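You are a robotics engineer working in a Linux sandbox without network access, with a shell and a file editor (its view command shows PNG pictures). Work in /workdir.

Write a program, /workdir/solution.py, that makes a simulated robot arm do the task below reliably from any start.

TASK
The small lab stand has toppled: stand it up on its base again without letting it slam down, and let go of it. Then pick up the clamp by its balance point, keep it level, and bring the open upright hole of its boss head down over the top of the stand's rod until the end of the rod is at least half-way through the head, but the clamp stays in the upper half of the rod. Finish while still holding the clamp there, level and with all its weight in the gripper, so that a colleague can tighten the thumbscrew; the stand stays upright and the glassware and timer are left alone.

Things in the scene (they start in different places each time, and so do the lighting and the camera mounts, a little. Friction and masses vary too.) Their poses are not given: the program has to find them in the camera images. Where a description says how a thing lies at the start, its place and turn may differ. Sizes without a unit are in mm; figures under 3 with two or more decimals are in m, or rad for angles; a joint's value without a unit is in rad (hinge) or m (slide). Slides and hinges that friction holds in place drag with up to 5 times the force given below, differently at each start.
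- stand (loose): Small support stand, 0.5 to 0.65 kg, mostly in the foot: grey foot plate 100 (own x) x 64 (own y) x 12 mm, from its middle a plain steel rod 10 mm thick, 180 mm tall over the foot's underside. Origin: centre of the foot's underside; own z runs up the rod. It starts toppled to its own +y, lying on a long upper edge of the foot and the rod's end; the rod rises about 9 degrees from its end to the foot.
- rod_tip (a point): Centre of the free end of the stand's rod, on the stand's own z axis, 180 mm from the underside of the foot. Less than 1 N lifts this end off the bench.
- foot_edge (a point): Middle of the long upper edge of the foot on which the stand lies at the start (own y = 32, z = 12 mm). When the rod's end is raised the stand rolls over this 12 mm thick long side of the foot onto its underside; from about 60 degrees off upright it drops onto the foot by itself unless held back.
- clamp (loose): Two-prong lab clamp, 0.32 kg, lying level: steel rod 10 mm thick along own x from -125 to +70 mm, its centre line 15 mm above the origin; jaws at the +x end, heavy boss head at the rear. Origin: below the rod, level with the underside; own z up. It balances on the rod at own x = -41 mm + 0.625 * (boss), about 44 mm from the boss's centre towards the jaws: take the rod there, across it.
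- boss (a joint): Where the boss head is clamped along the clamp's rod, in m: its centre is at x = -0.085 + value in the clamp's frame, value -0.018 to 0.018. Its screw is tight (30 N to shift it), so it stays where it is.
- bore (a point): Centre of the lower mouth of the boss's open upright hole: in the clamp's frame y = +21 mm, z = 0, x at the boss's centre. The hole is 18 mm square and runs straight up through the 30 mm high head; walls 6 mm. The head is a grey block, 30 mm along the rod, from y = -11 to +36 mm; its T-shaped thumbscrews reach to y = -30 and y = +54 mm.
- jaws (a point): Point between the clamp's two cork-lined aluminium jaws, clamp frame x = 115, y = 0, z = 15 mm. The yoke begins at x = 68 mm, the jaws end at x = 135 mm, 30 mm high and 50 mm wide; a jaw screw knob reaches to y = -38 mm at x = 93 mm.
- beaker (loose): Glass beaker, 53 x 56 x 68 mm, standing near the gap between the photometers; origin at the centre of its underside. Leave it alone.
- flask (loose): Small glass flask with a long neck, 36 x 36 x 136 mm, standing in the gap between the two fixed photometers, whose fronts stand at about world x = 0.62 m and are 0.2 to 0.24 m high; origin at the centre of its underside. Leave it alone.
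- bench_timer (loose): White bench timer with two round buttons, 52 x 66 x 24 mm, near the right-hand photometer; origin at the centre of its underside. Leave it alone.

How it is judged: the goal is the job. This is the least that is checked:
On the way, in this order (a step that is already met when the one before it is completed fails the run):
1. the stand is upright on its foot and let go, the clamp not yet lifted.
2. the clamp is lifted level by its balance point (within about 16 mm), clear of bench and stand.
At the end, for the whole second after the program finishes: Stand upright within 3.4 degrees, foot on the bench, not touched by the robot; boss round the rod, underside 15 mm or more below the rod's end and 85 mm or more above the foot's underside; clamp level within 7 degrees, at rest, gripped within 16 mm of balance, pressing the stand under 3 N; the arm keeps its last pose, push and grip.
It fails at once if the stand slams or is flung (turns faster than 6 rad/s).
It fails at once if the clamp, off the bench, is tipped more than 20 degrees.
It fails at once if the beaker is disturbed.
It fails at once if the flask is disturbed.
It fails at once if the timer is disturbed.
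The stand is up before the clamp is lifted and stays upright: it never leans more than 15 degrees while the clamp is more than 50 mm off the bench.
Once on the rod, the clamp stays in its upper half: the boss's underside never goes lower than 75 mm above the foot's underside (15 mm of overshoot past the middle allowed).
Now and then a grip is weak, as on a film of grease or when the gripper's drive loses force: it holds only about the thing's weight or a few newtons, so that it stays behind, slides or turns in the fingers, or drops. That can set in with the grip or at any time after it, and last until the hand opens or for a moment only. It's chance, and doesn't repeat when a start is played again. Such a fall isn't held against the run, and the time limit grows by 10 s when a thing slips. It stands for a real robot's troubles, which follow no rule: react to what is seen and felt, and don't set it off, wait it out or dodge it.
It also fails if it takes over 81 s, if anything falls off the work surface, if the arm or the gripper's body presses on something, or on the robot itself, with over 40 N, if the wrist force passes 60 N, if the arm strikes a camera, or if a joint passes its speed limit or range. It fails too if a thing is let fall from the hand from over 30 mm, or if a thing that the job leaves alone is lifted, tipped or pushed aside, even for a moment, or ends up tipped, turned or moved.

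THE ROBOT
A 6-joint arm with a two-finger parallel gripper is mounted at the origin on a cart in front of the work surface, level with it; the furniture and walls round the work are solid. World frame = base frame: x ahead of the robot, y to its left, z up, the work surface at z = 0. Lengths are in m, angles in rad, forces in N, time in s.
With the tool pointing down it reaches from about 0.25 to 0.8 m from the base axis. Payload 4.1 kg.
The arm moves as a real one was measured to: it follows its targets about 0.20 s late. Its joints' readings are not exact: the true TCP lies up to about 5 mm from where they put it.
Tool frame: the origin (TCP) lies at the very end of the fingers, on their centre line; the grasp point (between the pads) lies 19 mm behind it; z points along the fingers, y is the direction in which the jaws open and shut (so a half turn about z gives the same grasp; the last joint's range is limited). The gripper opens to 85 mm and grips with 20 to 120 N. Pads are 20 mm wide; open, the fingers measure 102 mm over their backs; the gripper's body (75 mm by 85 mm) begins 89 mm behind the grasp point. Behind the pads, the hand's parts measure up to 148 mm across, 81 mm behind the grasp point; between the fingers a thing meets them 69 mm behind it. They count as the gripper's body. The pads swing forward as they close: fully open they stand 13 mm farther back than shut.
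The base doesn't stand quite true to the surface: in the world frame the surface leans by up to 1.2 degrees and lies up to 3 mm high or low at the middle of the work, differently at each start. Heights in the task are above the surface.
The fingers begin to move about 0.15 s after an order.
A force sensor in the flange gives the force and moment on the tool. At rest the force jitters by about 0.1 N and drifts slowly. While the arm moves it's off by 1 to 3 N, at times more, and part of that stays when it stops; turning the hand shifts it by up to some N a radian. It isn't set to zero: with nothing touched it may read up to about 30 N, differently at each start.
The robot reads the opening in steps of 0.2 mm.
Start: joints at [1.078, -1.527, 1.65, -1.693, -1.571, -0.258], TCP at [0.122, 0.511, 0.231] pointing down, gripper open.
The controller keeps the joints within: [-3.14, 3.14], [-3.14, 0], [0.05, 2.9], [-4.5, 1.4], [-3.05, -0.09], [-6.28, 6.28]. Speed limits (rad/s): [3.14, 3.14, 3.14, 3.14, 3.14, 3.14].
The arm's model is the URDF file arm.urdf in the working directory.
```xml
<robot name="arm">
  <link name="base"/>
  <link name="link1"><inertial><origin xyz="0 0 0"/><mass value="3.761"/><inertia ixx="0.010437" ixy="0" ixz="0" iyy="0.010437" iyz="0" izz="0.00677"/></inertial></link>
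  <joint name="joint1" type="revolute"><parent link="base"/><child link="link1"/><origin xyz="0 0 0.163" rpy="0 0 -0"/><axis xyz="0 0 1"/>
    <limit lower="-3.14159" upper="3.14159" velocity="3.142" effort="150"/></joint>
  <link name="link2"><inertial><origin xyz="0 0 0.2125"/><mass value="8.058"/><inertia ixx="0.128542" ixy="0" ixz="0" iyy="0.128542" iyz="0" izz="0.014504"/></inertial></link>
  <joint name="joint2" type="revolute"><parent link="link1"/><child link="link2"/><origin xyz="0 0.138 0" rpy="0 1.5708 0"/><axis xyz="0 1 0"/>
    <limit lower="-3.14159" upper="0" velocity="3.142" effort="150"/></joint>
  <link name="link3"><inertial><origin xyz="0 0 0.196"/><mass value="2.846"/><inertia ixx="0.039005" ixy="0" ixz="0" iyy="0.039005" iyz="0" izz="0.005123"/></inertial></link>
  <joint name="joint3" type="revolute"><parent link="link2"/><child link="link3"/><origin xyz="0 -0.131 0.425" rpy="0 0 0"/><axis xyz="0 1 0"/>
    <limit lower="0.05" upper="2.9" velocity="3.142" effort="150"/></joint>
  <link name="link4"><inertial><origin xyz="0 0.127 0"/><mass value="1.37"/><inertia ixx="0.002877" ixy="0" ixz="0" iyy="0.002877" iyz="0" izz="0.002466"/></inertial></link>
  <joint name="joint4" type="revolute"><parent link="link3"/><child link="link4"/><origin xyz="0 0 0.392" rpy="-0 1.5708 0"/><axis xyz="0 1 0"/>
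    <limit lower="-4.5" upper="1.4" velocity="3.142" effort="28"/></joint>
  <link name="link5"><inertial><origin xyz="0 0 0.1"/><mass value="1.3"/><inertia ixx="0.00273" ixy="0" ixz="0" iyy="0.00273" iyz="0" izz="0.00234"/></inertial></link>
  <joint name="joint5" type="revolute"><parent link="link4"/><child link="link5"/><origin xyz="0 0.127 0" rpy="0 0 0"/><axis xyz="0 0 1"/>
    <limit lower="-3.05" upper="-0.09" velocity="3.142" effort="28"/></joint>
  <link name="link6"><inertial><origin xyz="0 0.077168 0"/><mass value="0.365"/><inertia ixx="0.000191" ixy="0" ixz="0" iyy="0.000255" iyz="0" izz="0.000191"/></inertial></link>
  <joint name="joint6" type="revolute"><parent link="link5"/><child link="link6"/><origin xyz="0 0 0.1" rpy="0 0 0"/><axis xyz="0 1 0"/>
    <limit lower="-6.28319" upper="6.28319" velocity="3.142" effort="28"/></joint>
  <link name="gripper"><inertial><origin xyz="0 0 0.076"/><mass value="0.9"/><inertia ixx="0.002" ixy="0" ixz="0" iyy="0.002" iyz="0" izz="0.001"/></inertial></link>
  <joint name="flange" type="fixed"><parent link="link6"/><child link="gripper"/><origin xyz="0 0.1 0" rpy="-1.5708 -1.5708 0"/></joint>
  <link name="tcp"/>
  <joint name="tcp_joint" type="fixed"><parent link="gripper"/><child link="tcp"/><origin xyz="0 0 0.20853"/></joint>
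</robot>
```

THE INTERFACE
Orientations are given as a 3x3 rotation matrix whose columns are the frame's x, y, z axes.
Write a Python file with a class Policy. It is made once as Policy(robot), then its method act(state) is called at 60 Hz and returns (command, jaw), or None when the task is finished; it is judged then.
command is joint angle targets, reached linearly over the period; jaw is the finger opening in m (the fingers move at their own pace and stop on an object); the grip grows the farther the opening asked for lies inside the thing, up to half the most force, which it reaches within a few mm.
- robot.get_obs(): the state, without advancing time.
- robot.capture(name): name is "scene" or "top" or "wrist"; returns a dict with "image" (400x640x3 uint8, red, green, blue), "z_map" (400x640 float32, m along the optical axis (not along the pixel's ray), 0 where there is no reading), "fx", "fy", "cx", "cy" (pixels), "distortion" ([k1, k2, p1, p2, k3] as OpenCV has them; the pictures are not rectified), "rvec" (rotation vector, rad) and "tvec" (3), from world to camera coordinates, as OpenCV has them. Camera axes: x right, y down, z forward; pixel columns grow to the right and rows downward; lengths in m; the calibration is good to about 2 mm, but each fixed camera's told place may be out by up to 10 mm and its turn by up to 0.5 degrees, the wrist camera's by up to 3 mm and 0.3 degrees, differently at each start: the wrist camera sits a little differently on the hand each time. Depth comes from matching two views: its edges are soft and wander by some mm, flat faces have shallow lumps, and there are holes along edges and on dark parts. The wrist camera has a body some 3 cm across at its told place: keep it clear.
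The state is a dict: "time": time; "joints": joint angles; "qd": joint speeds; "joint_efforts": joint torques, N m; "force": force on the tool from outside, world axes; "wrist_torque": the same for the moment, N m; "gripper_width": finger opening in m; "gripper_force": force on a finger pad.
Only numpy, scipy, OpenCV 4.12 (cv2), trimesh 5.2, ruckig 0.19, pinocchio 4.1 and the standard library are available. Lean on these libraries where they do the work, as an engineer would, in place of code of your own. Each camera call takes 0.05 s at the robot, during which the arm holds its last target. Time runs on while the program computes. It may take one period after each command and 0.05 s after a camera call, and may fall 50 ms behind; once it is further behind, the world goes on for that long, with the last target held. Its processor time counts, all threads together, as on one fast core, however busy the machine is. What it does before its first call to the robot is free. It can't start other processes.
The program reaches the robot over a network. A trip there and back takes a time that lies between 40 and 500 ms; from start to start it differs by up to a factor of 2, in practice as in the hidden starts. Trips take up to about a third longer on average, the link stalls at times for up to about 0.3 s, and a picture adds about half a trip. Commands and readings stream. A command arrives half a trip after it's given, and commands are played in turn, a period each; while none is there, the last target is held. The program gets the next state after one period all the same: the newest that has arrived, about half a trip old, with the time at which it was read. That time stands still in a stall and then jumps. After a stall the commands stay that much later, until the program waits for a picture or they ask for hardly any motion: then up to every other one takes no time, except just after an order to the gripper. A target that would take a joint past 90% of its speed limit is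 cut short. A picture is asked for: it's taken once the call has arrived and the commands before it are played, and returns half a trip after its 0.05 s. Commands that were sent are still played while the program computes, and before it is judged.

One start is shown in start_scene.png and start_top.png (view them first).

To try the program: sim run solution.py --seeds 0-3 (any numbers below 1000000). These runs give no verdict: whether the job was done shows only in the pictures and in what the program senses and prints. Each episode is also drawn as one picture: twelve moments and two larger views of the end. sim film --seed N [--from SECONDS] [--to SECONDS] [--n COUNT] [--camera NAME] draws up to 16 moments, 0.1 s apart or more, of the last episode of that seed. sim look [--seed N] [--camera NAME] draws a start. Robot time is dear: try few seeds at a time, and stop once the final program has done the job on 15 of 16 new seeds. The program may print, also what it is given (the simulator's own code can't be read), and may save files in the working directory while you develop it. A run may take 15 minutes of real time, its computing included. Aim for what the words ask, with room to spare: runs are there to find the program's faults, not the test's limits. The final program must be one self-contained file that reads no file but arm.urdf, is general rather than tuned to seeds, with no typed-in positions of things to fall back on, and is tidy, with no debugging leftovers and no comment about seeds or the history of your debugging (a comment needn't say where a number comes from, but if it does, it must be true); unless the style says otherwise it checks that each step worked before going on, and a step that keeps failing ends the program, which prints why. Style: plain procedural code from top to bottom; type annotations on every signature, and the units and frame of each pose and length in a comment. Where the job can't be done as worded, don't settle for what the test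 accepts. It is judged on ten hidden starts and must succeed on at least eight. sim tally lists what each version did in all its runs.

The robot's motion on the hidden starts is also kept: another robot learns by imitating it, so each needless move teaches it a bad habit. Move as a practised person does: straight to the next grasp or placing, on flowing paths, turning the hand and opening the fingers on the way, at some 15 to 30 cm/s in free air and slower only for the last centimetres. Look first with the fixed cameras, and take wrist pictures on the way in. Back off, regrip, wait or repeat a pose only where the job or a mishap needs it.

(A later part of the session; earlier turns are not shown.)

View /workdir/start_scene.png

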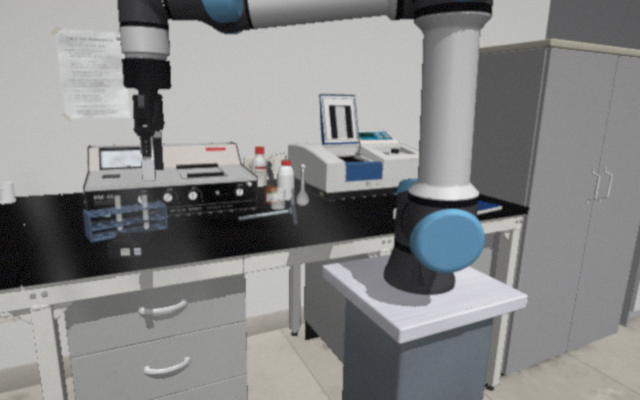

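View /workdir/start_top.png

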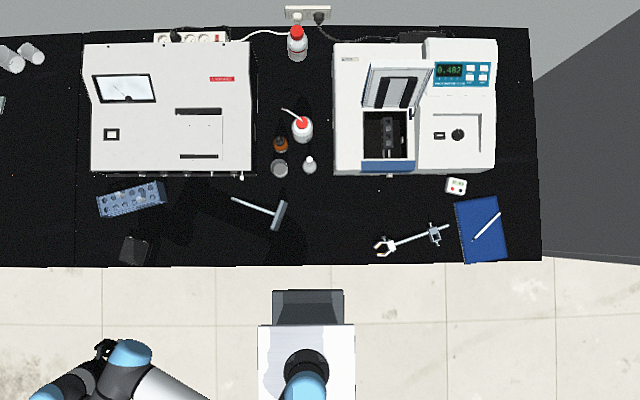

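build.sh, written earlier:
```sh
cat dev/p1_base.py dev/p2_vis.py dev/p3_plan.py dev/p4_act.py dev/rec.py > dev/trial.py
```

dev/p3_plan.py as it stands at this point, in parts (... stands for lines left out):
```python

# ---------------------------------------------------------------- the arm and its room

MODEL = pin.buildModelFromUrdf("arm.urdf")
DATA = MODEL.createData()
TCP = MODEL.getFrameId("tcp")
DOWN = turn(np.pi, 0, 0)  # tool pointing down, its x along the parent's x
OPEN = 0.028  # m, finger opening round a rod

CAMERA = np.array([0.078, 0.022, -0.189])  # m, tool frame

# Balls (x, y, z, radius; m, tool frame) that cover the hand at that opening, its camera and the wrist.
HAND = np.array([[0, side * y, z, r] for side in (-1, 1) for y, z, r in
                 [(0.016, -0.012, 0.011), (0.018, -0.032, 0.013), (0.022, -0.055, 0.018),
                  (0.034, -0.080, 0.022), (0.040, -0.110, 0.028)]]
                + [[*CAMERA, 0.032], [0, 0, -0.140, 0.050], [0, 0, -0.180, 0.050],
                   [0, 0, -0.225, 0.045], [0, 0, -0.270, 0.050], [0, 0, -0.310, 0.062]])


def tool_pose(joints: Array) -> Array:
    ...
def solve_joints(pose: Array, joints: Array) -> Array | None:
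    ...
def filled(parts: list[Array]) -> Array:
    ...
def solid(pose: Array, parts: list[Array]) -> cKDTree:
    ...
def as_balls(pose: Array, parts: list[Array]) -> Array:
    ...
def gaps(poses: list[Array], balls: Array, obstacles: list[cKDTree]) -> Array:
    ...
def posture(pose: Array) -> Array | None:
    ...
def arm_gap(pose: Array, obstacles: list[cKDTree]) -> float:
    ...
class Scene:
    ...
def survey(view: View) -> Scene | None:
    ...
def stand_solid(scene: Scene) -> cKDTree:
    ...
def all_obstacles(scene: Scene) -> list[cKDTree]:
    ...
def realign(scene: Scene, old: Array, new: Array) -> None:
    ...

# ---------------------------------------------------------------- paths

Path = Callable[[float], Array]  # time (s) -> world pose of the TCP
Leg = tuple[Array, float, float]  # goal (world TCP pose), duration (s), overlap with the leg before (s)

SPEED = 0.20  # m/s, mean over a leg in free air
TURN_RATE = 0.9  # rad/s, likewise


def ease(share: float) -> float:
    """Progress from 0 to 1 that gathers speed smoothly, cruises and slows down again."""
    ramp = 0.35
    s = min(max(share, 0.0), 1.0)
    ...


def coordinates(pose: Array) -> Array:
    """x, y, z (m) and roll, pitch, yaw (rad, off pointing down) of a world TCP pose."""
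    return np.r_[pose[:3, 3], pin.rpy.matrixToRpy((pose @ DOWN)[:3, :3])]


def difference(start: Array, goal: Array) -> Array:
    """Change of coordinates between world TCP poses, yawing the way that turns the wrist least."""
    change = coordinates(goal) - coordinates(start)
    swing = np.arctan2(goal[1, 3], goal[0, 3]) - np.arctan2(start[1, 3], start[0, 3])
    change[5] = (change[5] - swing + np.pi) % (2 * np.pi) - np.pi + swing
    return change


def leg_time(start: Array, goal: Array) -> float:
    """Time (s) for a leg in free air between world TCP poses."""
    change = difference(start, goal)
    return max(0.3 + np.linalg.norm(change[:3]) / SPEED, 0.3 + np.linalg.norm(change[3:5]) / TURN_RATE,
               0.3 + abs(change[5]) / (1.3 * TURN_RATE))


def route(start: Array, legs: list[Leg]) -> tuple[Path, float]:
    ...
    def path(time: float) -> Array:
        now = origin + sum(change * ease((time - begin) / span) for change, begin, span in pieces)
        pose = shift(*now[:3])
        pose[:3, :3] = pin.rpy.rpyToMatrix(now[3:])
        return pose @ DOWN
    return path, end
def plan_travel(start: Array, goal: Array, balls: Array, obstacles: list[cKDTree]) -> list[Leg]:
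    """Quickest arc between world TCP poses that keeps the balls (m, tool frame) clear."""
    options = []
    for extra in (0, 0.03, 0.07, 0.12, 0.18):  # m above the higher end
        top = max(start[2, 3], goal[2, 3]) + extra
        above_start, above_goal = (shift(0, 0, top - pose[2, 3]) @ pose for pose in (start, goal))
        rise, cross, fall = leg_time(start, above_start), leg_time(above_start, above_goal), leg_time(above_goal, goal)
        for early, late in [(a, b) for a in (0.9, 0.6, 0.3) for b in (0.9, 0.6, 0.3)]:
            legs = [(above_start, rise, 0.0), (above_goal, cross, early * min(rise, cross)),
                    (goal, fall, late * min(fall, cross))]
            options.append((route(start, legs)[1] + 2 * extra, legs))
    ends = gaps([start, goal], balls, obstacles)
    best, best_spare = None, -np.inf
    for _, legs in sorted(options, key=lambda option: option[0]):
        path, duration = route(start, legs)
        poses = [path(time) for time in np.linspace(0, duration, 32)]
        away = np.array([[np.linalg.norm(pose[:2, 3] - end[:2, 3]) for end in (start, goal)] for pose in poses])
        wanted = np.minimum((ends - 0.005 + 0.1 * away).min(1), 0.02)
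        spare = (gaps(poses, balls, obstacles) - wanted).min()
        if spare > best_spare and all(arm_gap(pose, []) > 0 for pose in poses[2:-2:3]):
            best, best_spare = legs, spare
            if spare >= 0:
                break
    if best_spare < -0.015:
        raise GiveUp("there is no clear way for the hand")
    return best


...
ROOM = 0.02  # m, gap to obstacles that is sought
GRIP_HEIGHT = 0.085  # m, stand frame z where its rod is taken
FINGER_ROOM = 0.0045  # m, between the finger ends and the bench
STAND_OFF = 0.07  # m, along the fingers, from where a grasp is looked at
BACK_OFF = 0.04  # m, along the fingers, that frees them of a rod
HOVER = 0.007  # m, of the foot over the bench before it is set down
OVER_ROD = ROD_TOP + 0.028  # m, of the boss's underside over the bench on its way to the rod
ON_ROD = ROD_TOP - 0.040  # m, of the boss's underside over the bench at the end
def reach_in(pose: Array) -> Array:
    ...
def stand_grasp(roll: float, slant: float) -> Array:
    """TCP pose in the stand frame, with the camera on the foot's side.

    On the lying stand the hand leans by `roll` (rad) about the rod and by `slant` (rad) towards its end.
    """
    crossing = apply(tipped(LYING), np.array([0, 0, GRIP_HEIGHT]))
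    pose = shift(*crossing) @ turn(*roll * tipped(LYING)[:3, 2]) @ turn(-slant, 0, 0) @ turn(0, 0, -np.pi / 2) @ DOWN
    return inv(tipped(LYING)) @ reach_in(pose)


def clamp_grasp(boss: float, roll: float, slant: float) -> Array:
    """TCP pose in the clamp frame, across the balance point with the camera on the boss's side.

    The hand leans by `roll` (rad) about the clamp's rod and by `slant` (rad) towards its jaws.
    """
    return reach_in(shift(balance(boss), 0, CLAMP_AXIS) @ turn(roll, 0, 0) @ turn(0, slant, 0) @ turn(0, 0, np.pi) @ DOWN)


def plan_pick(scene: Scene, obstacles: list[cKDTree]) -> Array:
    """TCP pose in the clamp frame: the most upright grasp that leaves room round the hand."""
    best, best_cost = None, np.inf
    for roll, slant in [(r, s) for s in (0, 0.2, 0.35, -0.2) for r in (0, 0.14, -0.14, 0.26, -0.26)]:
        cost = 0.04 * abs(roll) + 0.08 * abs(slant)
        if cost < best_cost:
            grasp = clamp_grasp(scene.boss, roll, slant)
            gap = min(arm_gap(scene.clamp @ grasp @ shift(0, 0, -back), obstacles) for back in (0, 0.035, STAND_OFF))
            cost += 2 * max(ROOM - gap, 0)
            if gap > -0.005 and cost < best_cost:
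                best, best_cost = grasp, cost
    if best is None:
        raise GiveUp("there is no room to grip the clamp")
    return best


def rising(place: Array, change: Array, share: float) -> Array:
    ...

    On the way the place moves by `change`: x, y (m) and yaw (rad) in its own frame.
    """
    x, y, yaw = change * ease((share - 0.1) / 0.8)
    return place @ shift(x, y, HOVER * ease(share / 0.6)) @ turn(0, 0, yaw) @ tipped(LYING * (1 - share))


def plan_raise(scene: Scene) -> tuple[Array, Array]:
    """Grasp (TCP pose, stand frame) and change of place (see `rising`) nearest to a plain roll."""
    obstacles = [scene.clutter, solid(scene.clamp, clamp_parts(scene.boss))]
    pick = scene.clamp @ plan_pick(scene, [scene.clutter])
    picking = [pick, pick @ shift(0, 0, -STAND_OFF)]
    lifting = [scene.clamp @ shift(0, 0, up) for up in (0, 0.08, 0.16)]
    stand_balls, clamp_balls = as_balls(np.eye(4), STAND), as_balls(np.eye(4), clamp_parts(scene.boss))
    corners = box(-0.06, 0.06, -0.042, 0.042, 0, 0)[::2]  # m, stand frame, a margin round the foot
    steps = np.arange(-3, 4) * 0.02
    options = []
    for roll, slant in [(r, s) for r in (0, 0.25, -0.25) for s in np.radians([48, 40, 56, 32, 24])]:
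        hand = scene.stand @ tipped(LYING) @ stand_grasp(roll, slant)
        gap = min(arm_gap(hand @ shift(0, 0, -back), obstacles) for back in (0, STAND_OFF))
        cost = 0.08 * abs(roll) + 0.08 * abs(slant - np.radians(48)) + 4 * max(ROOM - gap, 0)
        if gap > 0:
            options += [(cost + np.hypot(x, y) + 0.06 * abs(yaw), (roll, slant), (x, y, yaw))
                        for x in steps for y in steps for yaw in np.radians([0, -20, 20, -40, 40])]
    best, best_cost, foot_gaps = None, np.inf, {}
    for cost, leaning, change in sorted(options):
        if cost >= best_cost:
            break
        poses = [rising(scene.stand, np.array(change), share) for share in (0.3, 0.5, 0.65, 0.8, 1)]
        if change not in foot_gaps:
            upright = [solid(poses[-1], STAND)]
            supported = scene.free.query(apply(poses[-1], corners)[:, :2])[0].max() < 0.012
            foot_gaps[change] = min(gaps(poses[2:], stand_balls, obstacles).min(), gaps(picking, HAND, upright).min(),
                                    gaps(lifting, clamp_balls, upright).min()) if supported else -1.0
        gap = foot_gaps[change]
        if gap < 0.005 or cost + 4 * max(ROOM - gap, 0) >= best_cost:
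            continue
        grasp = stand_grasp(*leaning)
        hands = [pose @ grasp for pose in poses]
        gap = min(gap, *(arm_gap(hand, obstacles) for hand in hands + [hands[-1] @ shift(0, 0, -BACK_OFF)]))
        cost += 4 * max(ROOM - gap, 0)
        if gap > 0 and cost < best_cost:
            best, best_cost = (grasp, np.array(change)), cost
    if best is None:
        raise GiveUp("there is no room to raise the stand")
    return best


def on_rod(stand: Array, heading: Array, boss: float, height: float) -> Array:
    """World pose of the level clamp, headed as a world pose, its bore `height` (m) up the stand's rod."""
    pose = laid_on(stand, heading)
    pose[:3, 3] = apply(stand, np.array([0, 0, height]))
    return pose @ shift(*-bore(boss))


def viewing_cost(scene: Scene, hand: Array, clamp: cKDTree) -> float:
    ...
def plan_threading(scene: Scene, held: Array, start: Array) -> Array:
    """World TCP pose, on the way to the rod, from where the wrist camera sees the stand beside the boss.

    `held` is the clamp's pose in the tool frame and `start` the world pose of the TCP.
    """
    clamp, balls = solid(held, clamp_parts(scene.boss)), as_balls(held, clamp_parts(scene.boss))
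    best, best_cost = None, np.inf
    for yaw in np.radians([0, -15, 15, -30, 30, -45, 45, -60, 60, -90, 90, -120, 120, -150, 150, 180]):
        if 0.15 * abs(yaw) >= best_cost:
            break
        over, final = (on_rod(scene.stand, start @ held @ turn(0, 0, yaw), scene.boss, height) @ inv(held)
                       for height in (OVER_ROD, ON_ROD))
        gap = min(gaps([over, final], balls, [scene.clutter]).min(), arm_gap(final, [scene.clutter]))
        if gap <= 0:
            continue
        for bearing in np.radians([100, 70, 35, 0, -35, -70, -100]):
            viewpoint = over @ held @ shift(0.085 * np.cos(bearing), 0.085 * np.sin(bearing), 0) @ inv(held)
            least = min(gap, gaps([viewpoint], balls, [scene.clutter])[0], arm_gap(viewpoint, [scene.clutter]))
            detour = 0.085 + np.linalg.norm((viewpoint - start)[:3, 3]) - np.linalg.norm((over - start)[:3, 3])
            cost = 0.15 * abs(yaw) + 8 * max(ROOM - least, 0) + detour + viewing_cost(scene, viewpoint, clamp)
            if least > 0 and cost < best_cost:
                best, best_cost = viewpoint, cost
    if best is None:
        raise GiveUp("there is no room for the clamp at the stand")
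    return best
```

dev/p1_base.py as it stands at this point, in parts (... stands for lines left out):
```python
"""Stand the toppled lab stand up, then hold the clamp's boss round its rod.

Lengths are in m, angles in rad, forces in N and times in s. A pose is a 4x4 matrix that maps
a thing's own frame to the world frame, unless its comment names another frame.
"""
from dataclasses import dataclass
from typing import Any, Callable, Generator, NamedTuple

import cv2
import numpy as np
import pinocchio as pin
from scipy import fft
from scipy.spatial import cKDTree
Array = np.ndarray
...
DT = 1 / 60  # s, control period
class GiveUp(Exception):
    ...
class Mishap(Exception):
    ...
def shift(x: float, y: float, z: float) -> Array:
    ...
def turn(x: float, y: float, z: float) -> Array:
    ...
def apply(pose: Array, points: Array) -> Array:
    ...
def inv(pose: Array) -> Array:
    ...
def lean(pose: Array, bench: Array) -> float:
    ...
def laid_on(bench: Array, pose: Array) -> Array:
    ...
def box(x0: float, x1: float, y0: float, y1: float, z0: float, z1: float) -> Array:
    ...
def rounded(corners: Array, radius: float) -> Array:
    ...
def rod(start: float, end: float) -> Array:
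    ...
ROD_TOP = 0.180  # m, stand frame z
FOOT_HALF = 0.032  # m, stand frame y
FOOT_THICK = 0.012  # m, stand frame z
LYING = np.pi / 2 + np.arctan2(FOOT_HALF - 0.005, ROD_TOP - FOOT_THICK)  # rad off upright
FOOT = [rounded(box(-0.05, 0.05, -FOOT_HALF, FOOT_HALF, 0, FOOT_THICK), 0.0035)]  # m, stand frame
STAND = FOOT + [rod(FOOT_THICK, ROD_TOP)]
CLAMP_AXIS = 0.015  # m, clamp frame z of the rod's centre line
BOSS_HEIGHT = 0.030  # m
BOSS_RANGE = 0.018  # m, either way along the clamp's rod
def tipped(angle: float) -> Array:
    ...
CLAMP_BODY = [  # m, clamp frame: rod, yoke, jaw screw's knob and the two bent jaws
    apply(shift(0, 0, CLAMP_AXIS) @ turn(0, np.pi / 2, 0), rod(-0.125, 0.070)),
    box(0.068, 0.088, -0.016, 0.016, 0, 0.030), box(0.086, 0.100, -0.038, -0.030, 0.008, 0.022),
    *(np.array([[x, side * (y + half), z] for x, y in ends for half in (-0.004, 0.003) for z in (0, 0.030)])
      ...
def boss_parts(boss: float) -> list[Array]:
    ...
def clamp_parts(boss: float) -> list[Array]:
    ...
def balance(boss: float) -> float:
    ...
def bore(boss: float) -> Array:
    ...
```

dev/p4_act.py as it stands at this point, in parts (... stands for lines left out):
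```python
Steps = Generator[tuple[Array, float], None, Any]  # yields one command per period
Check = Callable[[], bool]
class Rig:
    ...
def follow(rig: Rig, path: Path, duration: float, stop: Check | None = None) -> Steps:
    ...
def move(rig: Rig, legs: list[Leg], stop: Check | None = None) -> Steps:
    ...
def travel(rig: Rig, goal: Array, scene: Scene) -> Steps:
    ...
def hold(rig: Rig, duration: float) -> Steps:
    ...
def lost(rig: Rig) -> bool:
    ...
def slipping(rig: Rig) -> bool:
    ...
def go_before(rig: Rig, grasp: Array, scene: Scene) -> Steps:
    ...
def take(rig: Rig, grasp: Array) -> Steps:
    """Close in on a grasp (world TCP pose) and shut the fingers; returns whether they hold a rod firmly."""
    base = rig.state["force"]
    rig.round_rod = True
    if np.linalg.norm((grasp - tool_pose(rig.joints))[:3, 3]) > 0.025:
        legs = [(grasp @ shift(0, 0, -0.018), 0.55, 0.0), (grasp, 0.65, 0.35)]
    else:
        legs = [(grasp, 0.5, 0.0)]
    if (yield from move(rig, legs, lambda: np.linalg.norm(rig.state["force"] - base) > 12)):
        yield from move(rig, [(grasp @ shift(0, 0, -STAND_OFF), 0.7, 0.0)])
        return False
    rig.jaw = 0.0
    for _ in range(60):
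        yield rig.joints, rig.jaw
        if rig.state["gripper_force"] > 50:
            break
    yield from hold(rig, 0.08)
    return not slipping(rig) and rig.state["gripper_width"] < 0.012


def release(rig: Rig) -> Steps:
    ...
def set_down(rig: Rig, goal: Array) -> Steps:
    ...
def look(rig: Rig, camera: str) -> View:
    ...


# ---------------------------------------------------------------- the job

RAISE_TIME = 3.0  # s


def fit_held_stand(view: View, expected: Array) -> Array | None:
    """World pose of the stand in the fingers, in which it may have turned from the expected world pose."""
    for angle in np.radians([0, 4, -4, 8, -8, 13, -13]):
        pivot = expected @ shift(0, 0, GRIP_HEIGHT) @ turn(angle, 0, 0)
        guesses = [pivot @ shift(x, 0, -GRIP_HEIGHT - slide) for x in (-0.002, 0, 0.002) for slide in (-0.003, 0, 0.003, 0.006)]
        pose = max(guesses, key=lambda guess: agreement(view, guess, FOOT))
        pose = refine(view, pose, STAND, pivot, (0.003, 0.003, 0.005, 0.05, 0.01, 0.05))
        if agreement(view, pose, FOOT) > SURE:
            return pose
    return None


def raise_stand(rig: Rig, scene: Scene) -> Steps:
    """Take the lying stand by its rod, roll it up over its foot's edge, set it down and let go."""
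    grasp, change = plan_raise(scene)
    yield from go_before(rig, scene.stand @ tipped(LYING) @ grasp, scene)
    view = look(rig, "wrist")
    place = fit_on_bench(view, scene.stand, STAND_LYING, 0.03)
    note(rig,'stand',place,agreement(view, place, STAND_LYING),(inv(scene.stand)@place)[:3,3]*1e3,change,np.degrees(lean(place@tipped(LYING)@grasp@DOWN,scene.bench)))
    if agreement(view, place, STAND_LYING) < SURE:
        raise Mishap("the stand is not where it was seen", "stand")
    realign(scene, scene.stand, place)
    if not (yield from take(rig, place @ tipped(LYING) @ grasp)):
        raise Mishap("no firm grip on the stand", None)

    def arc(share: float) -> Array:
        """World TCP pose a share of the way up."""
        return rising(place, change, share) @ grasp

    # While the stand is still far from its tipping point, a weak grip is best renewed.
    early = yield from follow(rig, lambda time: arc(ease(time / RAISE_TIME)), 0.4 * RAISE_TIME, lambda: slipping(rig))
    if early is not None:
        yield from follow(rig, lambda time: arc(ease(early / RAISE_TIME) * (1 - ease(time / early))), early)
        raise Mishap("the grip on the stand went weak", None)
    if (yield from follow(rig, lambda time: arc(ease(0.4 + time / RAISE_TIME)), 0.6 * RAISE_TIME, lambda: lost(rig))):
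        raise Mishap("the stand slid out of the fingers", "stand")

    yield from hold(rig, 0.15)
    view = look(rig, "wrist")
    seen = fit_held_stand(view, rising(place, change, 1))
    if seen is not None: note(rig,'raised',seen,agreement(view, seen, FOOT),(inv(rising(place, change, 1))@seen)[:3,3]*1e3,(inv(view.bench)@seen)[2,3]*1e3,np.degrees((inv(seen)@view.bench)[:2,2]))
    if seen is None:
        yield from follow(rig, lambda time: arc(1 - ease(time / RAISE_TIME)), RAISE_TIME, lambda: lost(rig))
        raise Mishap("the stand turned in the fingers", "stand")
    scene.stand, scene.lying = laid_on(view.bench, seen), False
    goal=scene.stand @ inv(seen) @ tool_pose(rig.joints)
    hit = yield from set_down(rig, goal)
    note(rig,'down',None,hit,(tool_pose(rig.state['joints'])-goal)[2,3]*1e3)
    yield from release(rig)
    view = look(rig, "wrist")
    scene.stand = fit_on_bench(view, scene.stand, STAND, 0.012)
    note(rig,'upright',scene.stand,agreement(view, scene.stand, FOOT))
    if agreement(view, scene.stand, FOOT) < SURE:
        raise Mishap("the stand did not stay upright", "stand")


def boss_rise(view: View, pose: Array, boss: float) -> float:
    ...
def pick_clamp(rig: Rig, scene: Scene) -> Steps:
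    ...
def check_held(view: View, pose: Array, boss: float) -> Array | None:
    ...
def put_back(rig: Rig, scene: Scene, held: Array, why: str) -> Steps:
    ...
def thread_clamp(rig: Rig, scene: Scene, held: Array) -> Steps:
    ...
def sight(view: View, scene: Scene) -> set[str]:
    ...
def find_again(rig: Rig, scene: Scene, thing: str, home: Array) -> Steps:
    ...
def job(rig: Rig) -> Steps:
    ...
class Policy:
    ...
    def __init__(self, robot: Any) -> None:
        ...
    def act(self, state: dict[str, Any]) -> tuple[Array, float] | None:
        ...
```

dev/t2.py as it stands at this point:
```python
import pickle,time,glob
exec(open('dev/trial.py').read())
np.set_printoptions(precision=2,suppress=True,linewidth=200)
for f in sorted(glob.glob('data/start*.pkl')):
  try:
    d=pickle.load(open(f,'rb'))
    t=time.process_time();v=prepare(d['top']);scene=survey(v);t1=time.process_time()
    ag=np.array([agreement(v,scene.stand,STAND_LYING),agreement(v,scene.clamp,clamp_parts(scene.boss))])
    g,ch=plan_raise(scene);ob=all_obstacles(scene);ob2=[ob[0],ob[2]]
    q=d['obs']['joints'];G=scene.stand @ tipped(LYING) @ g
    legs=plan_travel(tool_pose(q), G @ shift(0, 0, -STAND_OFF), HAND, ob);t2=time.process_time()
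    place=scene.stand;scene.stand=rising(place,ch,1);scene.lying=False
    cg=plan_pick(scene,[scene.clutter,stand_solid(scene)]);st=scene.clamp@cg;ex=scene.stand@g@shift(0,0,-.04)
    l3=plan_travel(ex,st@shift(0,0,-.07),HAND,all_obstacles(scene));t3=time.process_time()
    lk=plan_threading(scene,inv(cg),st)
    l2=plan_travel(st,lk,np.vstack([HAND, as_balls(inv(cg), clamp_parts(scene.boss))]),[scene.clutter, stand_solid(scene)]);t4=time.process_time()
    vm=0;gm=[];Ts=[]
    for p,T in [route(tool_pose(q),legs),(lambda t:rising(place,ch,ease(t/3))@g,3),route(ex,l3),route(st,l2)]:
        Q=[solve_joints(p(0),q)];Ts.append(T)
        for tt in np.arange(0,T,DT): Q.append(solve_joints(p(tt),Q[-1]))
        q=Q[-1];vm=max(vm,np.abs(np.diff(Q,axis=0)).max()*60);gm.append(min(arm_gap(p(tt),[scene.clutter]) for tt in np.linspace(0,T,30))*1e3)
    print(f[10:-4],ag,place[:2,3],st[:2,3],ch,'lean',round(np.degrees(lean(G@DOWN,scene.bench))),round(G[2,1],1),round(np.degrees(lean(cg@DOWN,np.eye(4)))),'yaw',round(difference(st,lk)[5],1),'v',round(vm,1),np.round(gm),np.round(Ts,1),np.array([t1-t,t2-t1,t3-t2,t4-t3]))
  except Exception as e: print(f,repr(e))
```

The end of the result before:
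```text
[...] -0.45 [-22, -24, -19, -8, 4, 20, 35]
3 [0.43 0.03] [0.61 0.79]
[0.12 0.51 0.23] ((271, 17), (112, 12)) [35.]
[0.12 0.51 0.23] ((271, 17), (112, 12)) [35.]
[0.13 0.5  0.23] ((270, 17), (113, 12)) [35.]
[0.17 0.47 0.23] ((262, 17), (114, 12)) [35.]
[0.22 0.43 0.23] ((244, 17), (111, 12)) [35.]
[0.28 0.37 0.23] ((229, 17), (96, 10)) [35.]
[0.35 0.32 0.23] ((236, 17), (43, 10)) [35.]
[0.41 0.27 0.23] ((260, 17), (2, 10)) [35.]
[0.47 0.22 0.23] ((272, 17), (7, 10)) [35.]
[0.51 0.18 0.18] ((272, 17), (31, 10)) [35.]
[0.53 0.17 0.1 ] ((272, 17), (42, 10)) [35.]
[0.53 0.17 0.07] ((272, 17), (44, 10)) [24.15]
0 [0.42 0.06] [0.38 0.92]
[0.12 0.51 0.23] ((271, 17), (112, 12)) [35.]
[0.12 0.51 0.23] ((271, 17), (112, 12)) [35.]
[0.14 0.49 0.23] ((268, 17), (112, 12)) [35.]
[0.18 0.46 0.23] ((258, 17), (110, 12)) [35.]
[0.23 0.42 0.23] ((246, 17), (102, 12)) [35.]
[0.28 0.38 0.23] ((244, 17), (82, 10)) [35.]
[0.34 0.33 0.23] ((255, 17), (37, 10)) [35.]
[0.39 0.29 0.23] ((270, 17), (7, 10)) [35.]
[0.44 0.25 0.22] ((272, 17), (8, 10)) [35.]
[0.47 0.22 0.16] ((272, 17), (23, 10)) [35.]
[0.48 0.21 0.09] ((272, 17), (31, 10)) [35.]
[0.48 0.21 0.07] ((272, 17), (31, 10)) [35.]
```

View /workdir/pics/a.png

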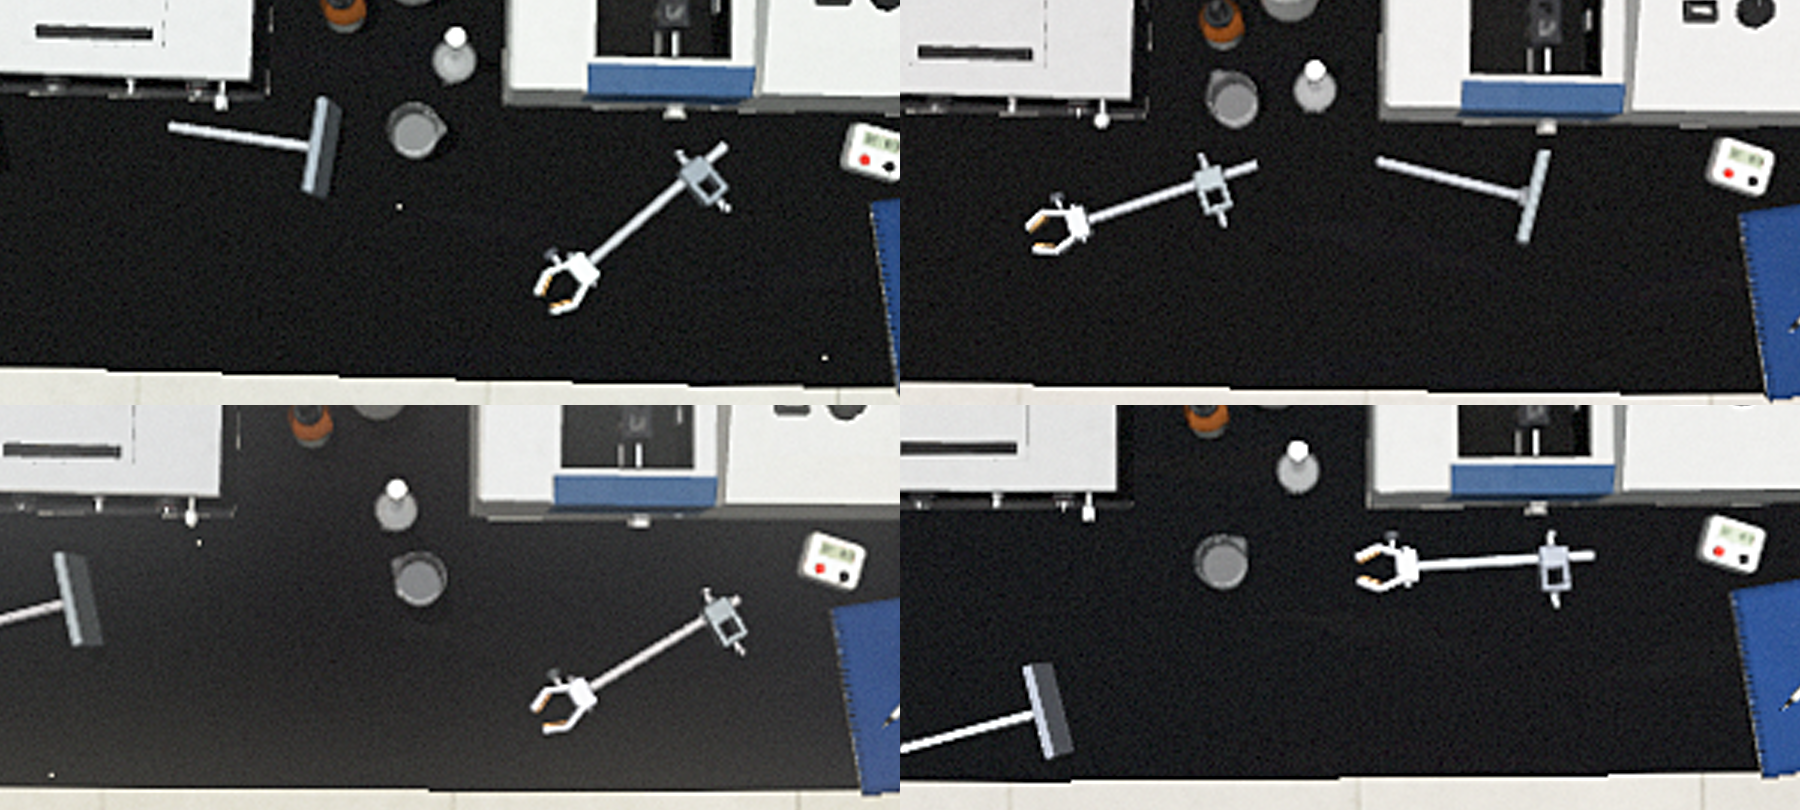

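```bash
cd /workdir; python - <<'E'
exec(open('dev/ed.py').read())
f='dev/p3_plan.py'
between(f,'def plan_raise','def on_rod','''def crowding(gap: float) -> float:
    """Cost (m) of a gap (m) to the obstacles; these are enlarged, so a slight overlap is still clear."""
    return 4 * max(ROOM - gap, 0) if gap > -0.005 else np.inf


def plan_raise(scene: Scene) -> tuple[Array, Array]:
    """Grasp (TCP pose, stand frame) and change of place (see `rising`) nearest to a plain roll."""
    obstacles = [scene.clutter, solid(scene.clamp, clamp_parts(scene.boss))]
    pick = scene.clamp @ plan_pick(scene, [scene.clutter])
    picking = [pick, pick @ shift(0, 0, -STAND_OFF)]
    lifting = [scene.clamp @ shift(0, 0, up) for up in (0, 0.08, 0.16)]
    stand_balls, clamp_balls = as_balls(np.eye(4), STAND), as_balls(np.eye(4), clamp_parts(scene.boss))
    corners = box(-0.06, 0.06, -0.042, 0.042, 0, 0)[::2]  # m, stand frame, a margin round the foot

    grasps = []
    for roll, slant in product((0, 0.25, -0.25, 0.45, -0.45, 0.65, -0.65), np.radians([48, 40, 56, 32, 24])):
        grasp = stand_grasp(roll, slant)
        hand = scene.stand @ tipped(LYING) @ grasp
        gap = min(arm_gap(hand @ shift(0, 0, -back), obstacles) for back in (0, STAND_OFF))
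        grasps.append((0.08 * abs(roll) + 0.08 * abs(slant - np.radians(48)) + crowding(gap), grasp))
    grasps = sorted(grasps, key=lambda option: option[0])[:8]

    steps = np.arange(-4, 5) * 0.022
    changes = [(np.hypot(x, y) + 0.06 * abs(yaw), (x, y, yaw))
               for x, y, yaw in product(steps, steps, np.radians([0, -20, 20, -40, 40]))]
    best, best_cost = None, np.inf
    for effort, change in sorted(changes):
        if effort + grasps[0][0] >= best_cost:
            break
        poses = [rising(scene.stand, np.array(change), share) for share in (1, 0.8, 0.65, 0.5, 0.3)]
        if scene.free.query(apply(poses[0], corners)[:, :2])[0].max() > 0.012:
            continue
        upright = [solid(poses[0], STAND)]
        foot_gap = min(gaps(poses[:4], stand_balls, obstacles).min(), gaps(picking, HAND, upright).min(),
                       gaps(lifting, clamp_balls, upright).min())
        for grasp_cost, grasp in grasps:
            gap = foot_gap - 0.005
            for hand in [poses[0] @ grasp @ shift(0, 0, -BACK_OFF)] + [pose @ grasp for pose in poses]:
                if effort + grasp_cost + crowding(gap) < best_cost:
                    gap = min(gap, arm_gap(hand, obstacles))
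            if effort + grasp_cost + crowding(gap) < best_cost:
                best, best_cost = (grasp, np.array(change)), effort + grasp_cost + crowding(gap)
    if best is None:
        raise GiveUp("there is no room to raise the stand")
    return best


''')
s=open(f).read();i=s.index('def crowding');j=s.index('def plan_raise');c=s[i:j];s=s[:i]+s[j:];s=s.replace('def plan_pick',c+'def plan_pick');open(f,'w').write(s)
between(f,'    for roll, slant in [(r, s) for s in (0, 0.2','    if best is None:\n        raise GiveUp("there is no room to grip','''    for slant, roll in product((0, 0.2, 0.35, -0.2), (0, 0.14, -0.14, 0.26, -0.26, 0.38, -0.38)):
        cost = 0.1 * abs(roll) + 0.2 * abs(slant)
        if cost < best_cost:
            grasp = clamp_grasp(scene.boss, roll, slant)
            cost += crowding(min(arm_gap(scene.clamp @ grasp @ shift(0, 0, -back), obstacles)
                                 for back in (0, 0.035, STAND_OFF)))
            if cost < best_cost:
                best, best_cost = grasp, cost
''')
sub(f,[("OPEN = 0.028","OPEN = 0.024"),("(0.016, -0.012, 0.011), (0.018, -0.032, 0.013)","(0.014, -0.012, 0.011), (0.016, -0.032, 0.013)"),
("    crossing = apply(tipped(LYING), np.array([0, 0, GRIP_HEIGHT]))\n","    height = GRIP_HEIGHT - 0.05 * abs(roll)  # m; nearer the foot there is room under the rod for the lower finger\n    crossing = apply(tipped(LYING), np.array([0, 0, height]))\n"),
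("        if gap <= 0:\n            continue\n","        if 0.15 * abs(yaw) + 2 * crowding(gap) >= best_cost:\n            continue\n"),
("8 * max(ROOM - least, 0)","2 * crowding(least)"),("if least > 0 and cost","if cost"),
('''        pose = shift(*now[:3])
        pose[:3, :3] = pin.rpy.rpyToMatrix(now[3:])
        return pose @ DOWN
''',''),
("        now = origin + sum(change * ease((time - begin) / span) for change, begin, span in pieces)\n",'''        """World TCP pose at a time (s)."""
        return pose_at(origin + sum(change * ease((time - begin) / span) for change, begin, span in pieces))
'''),
('def difference','''def pose_at(values: Array) -> Array:
    """World TCP pose with the given coordinates (see `coordinates`)."""
    pose = shift(*values[:3])
    pose[:3, :3] = pin.rpy.rpyToMatrix(values[3:])
    return pose @ DOWN


def difference'''),
("        above_start, above_goal = (shift(0, 0, top - pose[2, 3]) @ pose for pose in (start, goal))\n",
"""        above_start = shift(0, 0, top - start[2, 3]) @ start
        above_goal = pose_at(np.r_[goal[:2, 3], top, tilt, coordinates(goal)[5]])
"""),
("    options = []\n    for extra","    # The hand turns while it is most upright, which keeps its camera clear of the forearm.\n    tilt = min(coordinates(start)[3:5], coordinates(goal)[3:5], key=np.linalg.norm)\n    options = []\n    for extra"),
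("[(a, b) for a in (0.9, 0.6, 0.3) for b in (0.9, 0.6, 0.3)]","product((0.9, 0.6, 0.3), repeat=2)"),
('''        if spare > best_spare and all(arm_gap(pose, []) > 0 for pose in poses[2:-2:3]):
            best, best_spare = legs, spare
            if spare >= 0:
                break
''','''        if spare > best_spare:
            spare = min(spare, min(arm_gap(pose, []) for pose in poses[2:-2:2]) - own_room)
        if spare > best_spare:
            best, best_spare = legs, spare
        if spare >= 0:
            break
'''),
("    best, best_spare = None","    own_room = min(arm_gap(start, []), arm_gap(goal, []), ROOM) - 0.008\n    best, best_spare = None"),
])
sub('dev/p1_base.py',[("from typing","from itertools import product\nfrom typing")])
f='dev/p4_act.py'
sub(f,[("> 0.020:","> 0.018:"),
('''        yield from move(rig, [(grasp @ shift(0, 0, -STAND_OFF), 0.7, 0.0)])
        return False
''','''        touched = tool_pose(rig.state["joints"])
        if np.linalg.norm((grasp - touched)[:3, 3]) > 0.004:
            yield from move(rig, [(grasp @ shift(0, 0, -STAND_OFF), 0.7, 0.0)])
            return False
        yield from move(rig, [(shift(0, 0, 0.0015) @ touched, 0.3, 0.0)])  # a finger met the bench
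'''),
('''    def arc(share''','''    grasp = inv(place @ tipped(LYING)) @ tool_pose(rig.joints)

    def arc(share'''),
('None)\n\n    grasp = inv','None)\n    grasp = inv'),
("def fit_held_stand(view: View, expected: Array)","def fit_held_stand(view: View, expected: Array, height: float)"),
('''in which it may have turned from the expected world pose."""''','''in which it may have turned from the expected world pose.

    It is gripped `height` (m) up its rod.
    """'''),
("shift(0, 0, GRIP_HEIGHT) @ turn","shift(0, 0, height) @ turn"),("-GRIP_HEIGHT - slide","-height - slide"),
("fit_held_stand(view, rising(place, change, 1))","fit_held_stand(view, rising(place, change, 1), grasp[2, 3])"),
])
E
sh dev/build.sh; python dev/t2.py
```

```text
0 [0.94 0.92] [0.42 0.06] [ 0.5  -0.17] [0.   0.   0.35] lean 48 0.0 0 yaw 0.0 v 1.5 [31. 25. 35. 35.] [3.3 3.  1.5 1.9] [0.76 0.22 0.04 0.13]
1 [0.99 0.94] [ 0.46 -0.34] [0.53 0.13] [0. 0. 0.] lean 40 -0.0 0 yaw 0.0 v 1.1 [19. 28. 28. 35.] [4.4 3.  3.3 2.7] [0.56 0.19 0.15 0.21]
2 [0.98 0.95] [ 0.47 -0.37] [0.56 0.2 ] [ 0.    0.   -0.35] lean 48 0.0 15 yaw -0.0 v 2.7 [35. 33.  9. 24.] [4.4 3.  4.4 2.7] [0.47 0.18 0.29 0.05]
3 [1.   0.92] [0.43 0.03] [ 0.56 -0.21] [0. 0. 0.] lean 50 -0.2 15 yaw 0.0 v 1.4 [34. 26. 35. 28.] [3.7 3.  1.7 2. ] [0.52 0.2  0.04 0.07]
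38394024 [0.98 0.93] [ 0.53 -0.34] [0.47 0.17] [0. 0. 0.] lean 50 -0.3 0 yaw -0.0 v 2.5 [35. 33. 16. 35.] [4.4 3.  3.4 2.4] [0.53 0.17 0.21 0.1 ]
39434622 [0.89 0.92] [0.53 0.21] [ 0.56 -0.28] [ 0.    0.   -0.35] lean 24 -0.0 8 yaw 0.0 v 1.3 [26. 26. 35. 27.] [2.7 3.  2.7 3.6] [0.7  0.25 0.05 0.19]
39985541 [0.98 0.93] [ 0.5 -0.3] [0.47 0.02] [0. 0. 0.] lean 48 -0.0 0 yaw 0.3 v 1.5 [33. 35. 24. 35.] [4.1 3.  2.5 1.6] [0.66 0.24 0.28 0.06]
4 [0.96 0.94] [ 0.53 -0.4 ] [0.46 0.09] [-0.04  0.02  0.  ] lean 48 0.0 0 yaw 0.3 v 1.3 [22. 24. 10. 35.] [4.7 3.  3.9 2.5] [0.76 0.35 0.34 0.06]
40426770 [0.8  0.89] [0.56 0.27] [ 0.51 -0.34] [ 0.    0.   -0.35] lean 28 -0.2 0 yaw 0.0 v 1.4 [16. 11. 22. 35.] [2.8 3.  3.3 4. ] [0.66 0.22 0.02 0.08]
47412790 [1.   0.94] [0.43 0.21] [ 0.46 -0.21] [0. 0. 0.] lean 40 0.0 0 yaw 0.0 v 1.5 [35. 32. 35. 35.] [3.2 3.  2.4 3. ] [0.33 0.09 0.04 0.18]
5 [0.99 0.93] [0.46 0.18] [ 0.46 -0.29] [0. 0. 0.] lean 32 0.0 0 yaw -0.0 v 1.5 [22. 19. 32. 35.] [2.9 3.  2.6 3.5] [0.74 0.16 0.03 0.37]
50160620 [0.96 0.92] [0.57 0.27] [ 0.51 -0.23] [-0.02  0.02  0.  ] lean 28 -0.2 0 yaw -0.0 v 1.4 [18. 18. 15. 35.] [2.7 3.  2.8 3.6] [0.73 0.31 0.05 0.19]
50246793 [0.98 0.92] [ 0.5  -0.27] [0.49 0.19] [0. 0. 0.] lean 32 -0.0 0 yaw 0.3 v 1.3 [28. 34. 31. 35.] [4.1 3.  3.2 2.1] [0.6  0.16 0.18 0.07]
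51377305 [0.99 0.92] [0.52 0.07] [ 0.44 -0.31] [0. 0. 0.] lean 28 -0.2 0 yaw 0.0 v 1.2 [31. 15. 21. 35.] [2.8 3.  2.2 3.1] [0.54 0.16 0.02 0.09]
56637497 [0.95 0.94] [0.59 0.04] [ 0.55 -0.28] [-0.02  0.02  0.  ] lean 35 -0.4 8 yaw -0.0 v 1.2 [ 6. -3. 20. 25.] [3.3 3.  2.1 2.9] [0.46 0.55 0.09 0.4 ]
59584982 [0.98 0.94] [ 0.45 -0.18] [0.56 0.16] [0. 0. 0.] lean 40 -0.0 22 yaw 0.0 v 1.7 [24. 35. 35. 25.] [3.5 3.  2.6 1.6] [0.58 0.18 0.32 0.09]
6 [0.86 0.91] [0.52 0.14] [ 0.53 -0.34] [0. 0. 0.] lean 28 -0.2 0 yaw 0.3 v 1.3 [22. 19. 35. 35.] [3.2 3.  2.6 3.5] [0.53 0.19 0.02 0.17]
60513398 [0.98 0.94] [ 0.48 -0.29] [0.44 0.08] [0. 0. 0.] lean 48 -0.0 0 yaw 0.0 v 1.3 [20. 35. 30. 35.] [4.1 3.  2.8 1.9] [0.78 0.21 0.27 0.12]
61835319 [1.   0.94] [0.53 0.01] [ 0.53 -0.24] [0. 0. 0.] lean 35 -0.2 0 yaw -0.0 v 1.2 [14. 20. 22. 35.] [3.  3.  1.7 2.3] [0.75 0.39 0.09 0.18]
65452848 [0.99 0.92] [0.42 0.11] [ 0.44 -0.28] [0.   0.02 0.  ] lean 40 -0.0 0 yaw 0.0 v 1.5 [23. 17. 35. 35.] [3.1 3.  2.3 2.8] [0.6  0.2  0.05 0.16]
68383138 [0.89 0.92] [0.56 0.21] [ 0.49 -0.13] [0. 0. 0.] lean 32 0.0 0 yaw 0.0 v 1.4 [18. 16. 24. 35.] [2.9 3.  2.  2.8] [0.76 0.27 0.04 0.18]
68727721 [0.98 0.94] [ 0.55 -0.3 ] [0.45 0.  ] [-0.02  0.    0.  ] lean 50 -0.2 0 yaw 0.3 v 1.8 [33. 29. 35. 35.] [4.3 3.  2.4 1.5] [0.84 0.25 0.32 0.11]
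7 [0.98 0.93] [ 0.5  -0.14] [0.43 0.19] [0. 0. 0.] lean 32 -0.0 0 yaw 0.0 v 1.1 [19. 24. 35. 35.] [3.6 3.  2.9 1.6] [0.78 0.21 0.36 0.09]
71926642 [0.97 0.94] [ 0.47 -0.38] [0.5  0.06] [0. 0. 0.] lean 56 0.0 0 yaw -0.0 v 2.3 [35. 32.  8. 35.] [4.4 3.  3.1 2. ] [0.76 0.24 0.37 0.05]
74246830 [0.9  0.87] [0.5  0.09] [ 0.52 -0.35] [ 0.    0.   -0.35] lean 24 -0.0 0 yaw 0.0 v 1.3 [33. 30. 32. 32.] [2.6 3.  2.4 3.1] [0.47 0.17 0.02 0.08]
77332143 [1.   0.94] [0.42 0.23] [ 0.51 -0.24] [0. 0. 0.] lean 40 0.0 0 yaw 0.0 v 1.6 [25. 20. 35. 35.] [2.9 3.  2.6 3. ] [0.76 0.22 0.05 0.16]
78624066 [0.97 0.95] [ 0.54 -0.3 ] [0.56 0.13] [-0.02  0.    0.  ] lean 54 -0.6 8 yaw 0.0 v 2.2 [17. 29. 35. 23.] [4.5 3.  3.1 2. ] [0.8  0.29 0.37 0.09]
81926940 [0.92 0.93] [0.49 0.28] [ 0.48 -0.19] [0. 0. 0.] lean 32 -0.0 0 yaw 0.0 v 1.5 [26. 22. 35. 35.] [2.9 3.  2.6 3.2] [0.57 0.15 0.02 0.14]
83875848 [0.98 0.94] [0.44 0.19] [ 0.59 -0.27] [0. 0. 0.] lean 24 0.0 22 yaw -0.5 v 1.4 [25. 19. 30. 11.] [2.7 3.  2.6 3.1] [0.71 0.28 0.11 0.45]
86353935 [0.89 0.92] [0.52 0.01] [ 0.44 -0.21] [0.   0.04 0.  ] lean 24 0.0 0 yaw -0.0 v 1.1 [26. 23. 24. 35.] [3.1 3.  1.8 2.8] [0.78 0.34 0.05 0.51]
87556646 [0.92 0.91] [0.4  0.02] [ 0.51 -0.32] [0.02 0.   0.  ] lean 24 0.0 0 yaw -0.0 v 1.2 [27. 26. 35. 35.] [3.  3.  2.  2.4] [0.78 0.21 0.04 0.15]
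90809403 [0.97 0.94] [ 0.52 -0.25] [0.57 0.23] [0. 0. 0.] lean 35 -0.2 8 yaw 0.0 v 1.2 [20. 26. 35. 19.] [4.2 3.  3.4 2.2] [0.81 0.25 0.42 0.09]
```

```bash
cd /workdir; sed -i 's/vm=0;/vm=[];/; s/vm=max(vm,np.abs(np.diff(Q,axis=0)).max()\*60)/vm.append(np.abs(np.diff(Q,axis=0)).max()*60)/; s/round(vm,1)/np.round(vm,1)/' dev/t2.py
python - <<'E'
exec(open('dev/ed.py').read())
sub('dev/p3_plan.py',[("TURN_RATE = 0.9  # rad/s, likewise","TILT_RATE = 0.6  # rad/s, likewise\nYAW_RATE = 1.15  # rad/s, likewise"),
('''    return max(0.3 + np.linalg.norm(change[:3]) / SPEED, 0.3 + np.linalg.norm(change[3:5]) / TURN_RATE,
               0.3 + abs(change[5]) / (1.3 * TURN_RATE))''','''    return 0.3 + max(np.linalg.norm(change[:3]) / SPEED, np.linalg.norm(change[3:5]) / TILT_RATE,
                     abs(change[5]) / YAW_RATE)''')])
E
sh dev/build.sh; python dev/t2.py | sed 's/.*yaw//'
```

```text
 0.0 v [1.6 1.3 0.6 0.6] [30. 25. 35. 35.] [3.4 3.  1.9 1.9] [0.79 0.22 0.04 0.15]
 0.0 v [0.9 1.  1.1 0.6] [19. 28. 28. 35.] [4.4 3.  3.3 2.7] [0.79 0.17 0.14 0.21]
 -0.0 v [1.9 1.8 1.  0.7] [35. 33.  9. 24.] [4.4 3.  4.4 2.7] [0.69 0.28 0.62 0.09]
 0.0 v [1.6 1.1 1.  0.5] [34. 26. 35. 28.] [3.8 3.  1.9 2. ] [0.64 0.16 0.03 0.07]
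 -0.0 v [1.7 1.4 1.1 0.7] [35. 33. 16. 35.] [4.5 3.  3.4 2.4] [0.46 0.17 0.14 0.05]
 0.0 v [1.3 1.2 0.6 0.6] [26. 26. 35. 27.] [2.7 3.  2.7 3.6] [0.47 0.17 0.03 0.09]
 0.3 v [1.2 1.1 1.4 0.8] [33. 35. 24. 35.] [4.2 3.  2.5 1.6] [0.46 0.16 0.14 0.06]
 0.3 v [1.  1.  1.3 0.7] [22. 24. 10. 35.] [4.8 3.  3.9 2.5] [0.5  0.22 0.27 0.06]
 0.0 v [1.4 0.9 1.4 0.6] [16. 11. 22. 35.] [2.8 3.  3.3 4. ] [0.44 0.25 0.02 0.08]
 0.0 v [1.6 0.9 0.7 0.7] [35. 32. 35. 35.] [3.2 3.  2.4 3. ] [0.34 0.09 0.02 0.09]
 -0.0 v [1.5 1.  0.6 0.6] [22. 19. 32. 35.] [2.9 3.  2.6 3.5] [0.46 0.15 0.02 0.21]
 -0.0 v [1.3 1.1 0.7 0.6] [18. 18. 15. 35.] [2.7 3.  2.8 3.6] [0.46 0.21 0.02 0.09]
 0.3 v [0.9 1.  1.3 0.7] [28. 34. 31. 35.] [4.2 3.  3.2 2.1] [0.45 0.15 0.14 0.05]
 0.0 v [1.2 1.1 0.7 0.6] [31. 15. 21. 35.] [2.8 3.  2.5 3.1] [0.47 0.21 0.05 0.18]
 -0.0 v [1.2 1.1 0.9 0.6] [ 6. -3. 20. 25.] [3.3 3.  2.6 2.9] [0.71 0.45 0.09 0.31]
 0.0 v [1.1 1.  1.7 1. ] [24. 35. 35. 25.] [3.5 3.  2.6 1.6] [0.53 0.15 0.18 0.04]
 0.3 v [1.3 1.  0.8 0.5] [22. 19. 35. 35.] [3.2 3.  2.6 3.5] [0.63 0.16 0.02 0.09]
 0.0 v [1.1 1.  1.1 0.8] [20. 35. 30. 35.] [4.1 3.  2.8 1.9] [0.57 0.23 0.22 0.06]
 -0.0 v [1.2 1.  0.8 0.6] [14. 20. 22. 35.] [3.  3.  2.3 2.3] [0.68 0.41 0.1  0.18]
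 0.0 v [1.6 1.1 0.6 0.6] [23. 17. 35. 35.] [3.1 3.  2.3 2.8] [0.63 0.19 0.05 0.16]
 0.0 v [1.5 0.9 0.7 0.7] [18. 16. 24. 35.] [2.9 3.  2.3 2.8] [0.71 0.21 0.04 0.2 ]
 0.3 v [1.2 1.1 1.  0.8] [33. 29. 35. 35.] [4.4 3.  2.4 1.5] [0.82 0.27 0.34 0.12]
 0.0 v [1.  0.9 1.1 0.7] [19. 24. 35. 35.] [3.6 3.  2.7 1.6] [0.76 0.15 0.15 0.05]
 -0.0 v [1.6 1.6 1.2 0.7] [35. 32.  8. 35.] [4.5 3.  3.1 2. ] [0.7  0.22 0.59 0.09]
 0.0 v [1.2 0.9 0.6 0.5] [33. 30. 32. 32.] [2.6 3.  2.6 3.1] [0.81 0.23 0.05 0.18]
 0.0 v [1.7 1.  0.5 0.6] [25. 20. 35. 35.] [3.  3.  2.6 3. ] [0.82 0.22 0.05 0.15]
 0.0 v [1.5 1.  0.9 0.7] [17. 29. 35. 23.] [4.5 3.  3.1 2. ] [0.75 0.24 0.27 0.08]
 0.0 v [1.5 1.  0.6 0.7] [26. 22. 35. 35.] [2.9 3.  2.6 3.2] [0.73 0.21 0.04 0.14]
 -0.5 v [1.4 1.1 0.9 0.9] [25. 19. 30. 11.] [2.8 3.  2.7 3.1] [0.66 0.26 0.09 0.36]
 -0.0 v [1.1 0.9 0.6 0.7] [26. 23. 24. 35.] [3.1 3.  2.6 2.8] [0.67 0.3  0.04 0.39]
 -0.0 v [1.2 1.1 0.6 0.6] [27. 26. 35. 35.] [3.1 3.  2.6 2.4] [0.67 0.21 0.04 0.13]
 0.0 v [1.  1.  0.9 0.6] [20. 26. 35. 19.] [4.2 3.  3.4 2.2] [0.47 0.19 0.39 0.09]
```

```bash
cd /workdir; for s in 100 101 102 103 108 109 110 116 117 118 119 120 121; do sim look --seed $s --camera top >/dev/null; done; python - <<'E'
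import cv2,glob,pickle,numpy as np
for n in ['56637497','78624066','40426770','83875848']:
    im=pickle.load(open(f'data/start{n}.pkl','rb'))['top']['image'][...,::-1].astype(float)
    r=sorted((np.abs(cv2.resize(cv2.imread(f),(640,400))-im).mean(),f) for f in glob.glob('pics/look_1??*.png'));print(n,r[:2])
E
```

```text
56637497 []
78624066 []
40426770 []
83875848 []
```

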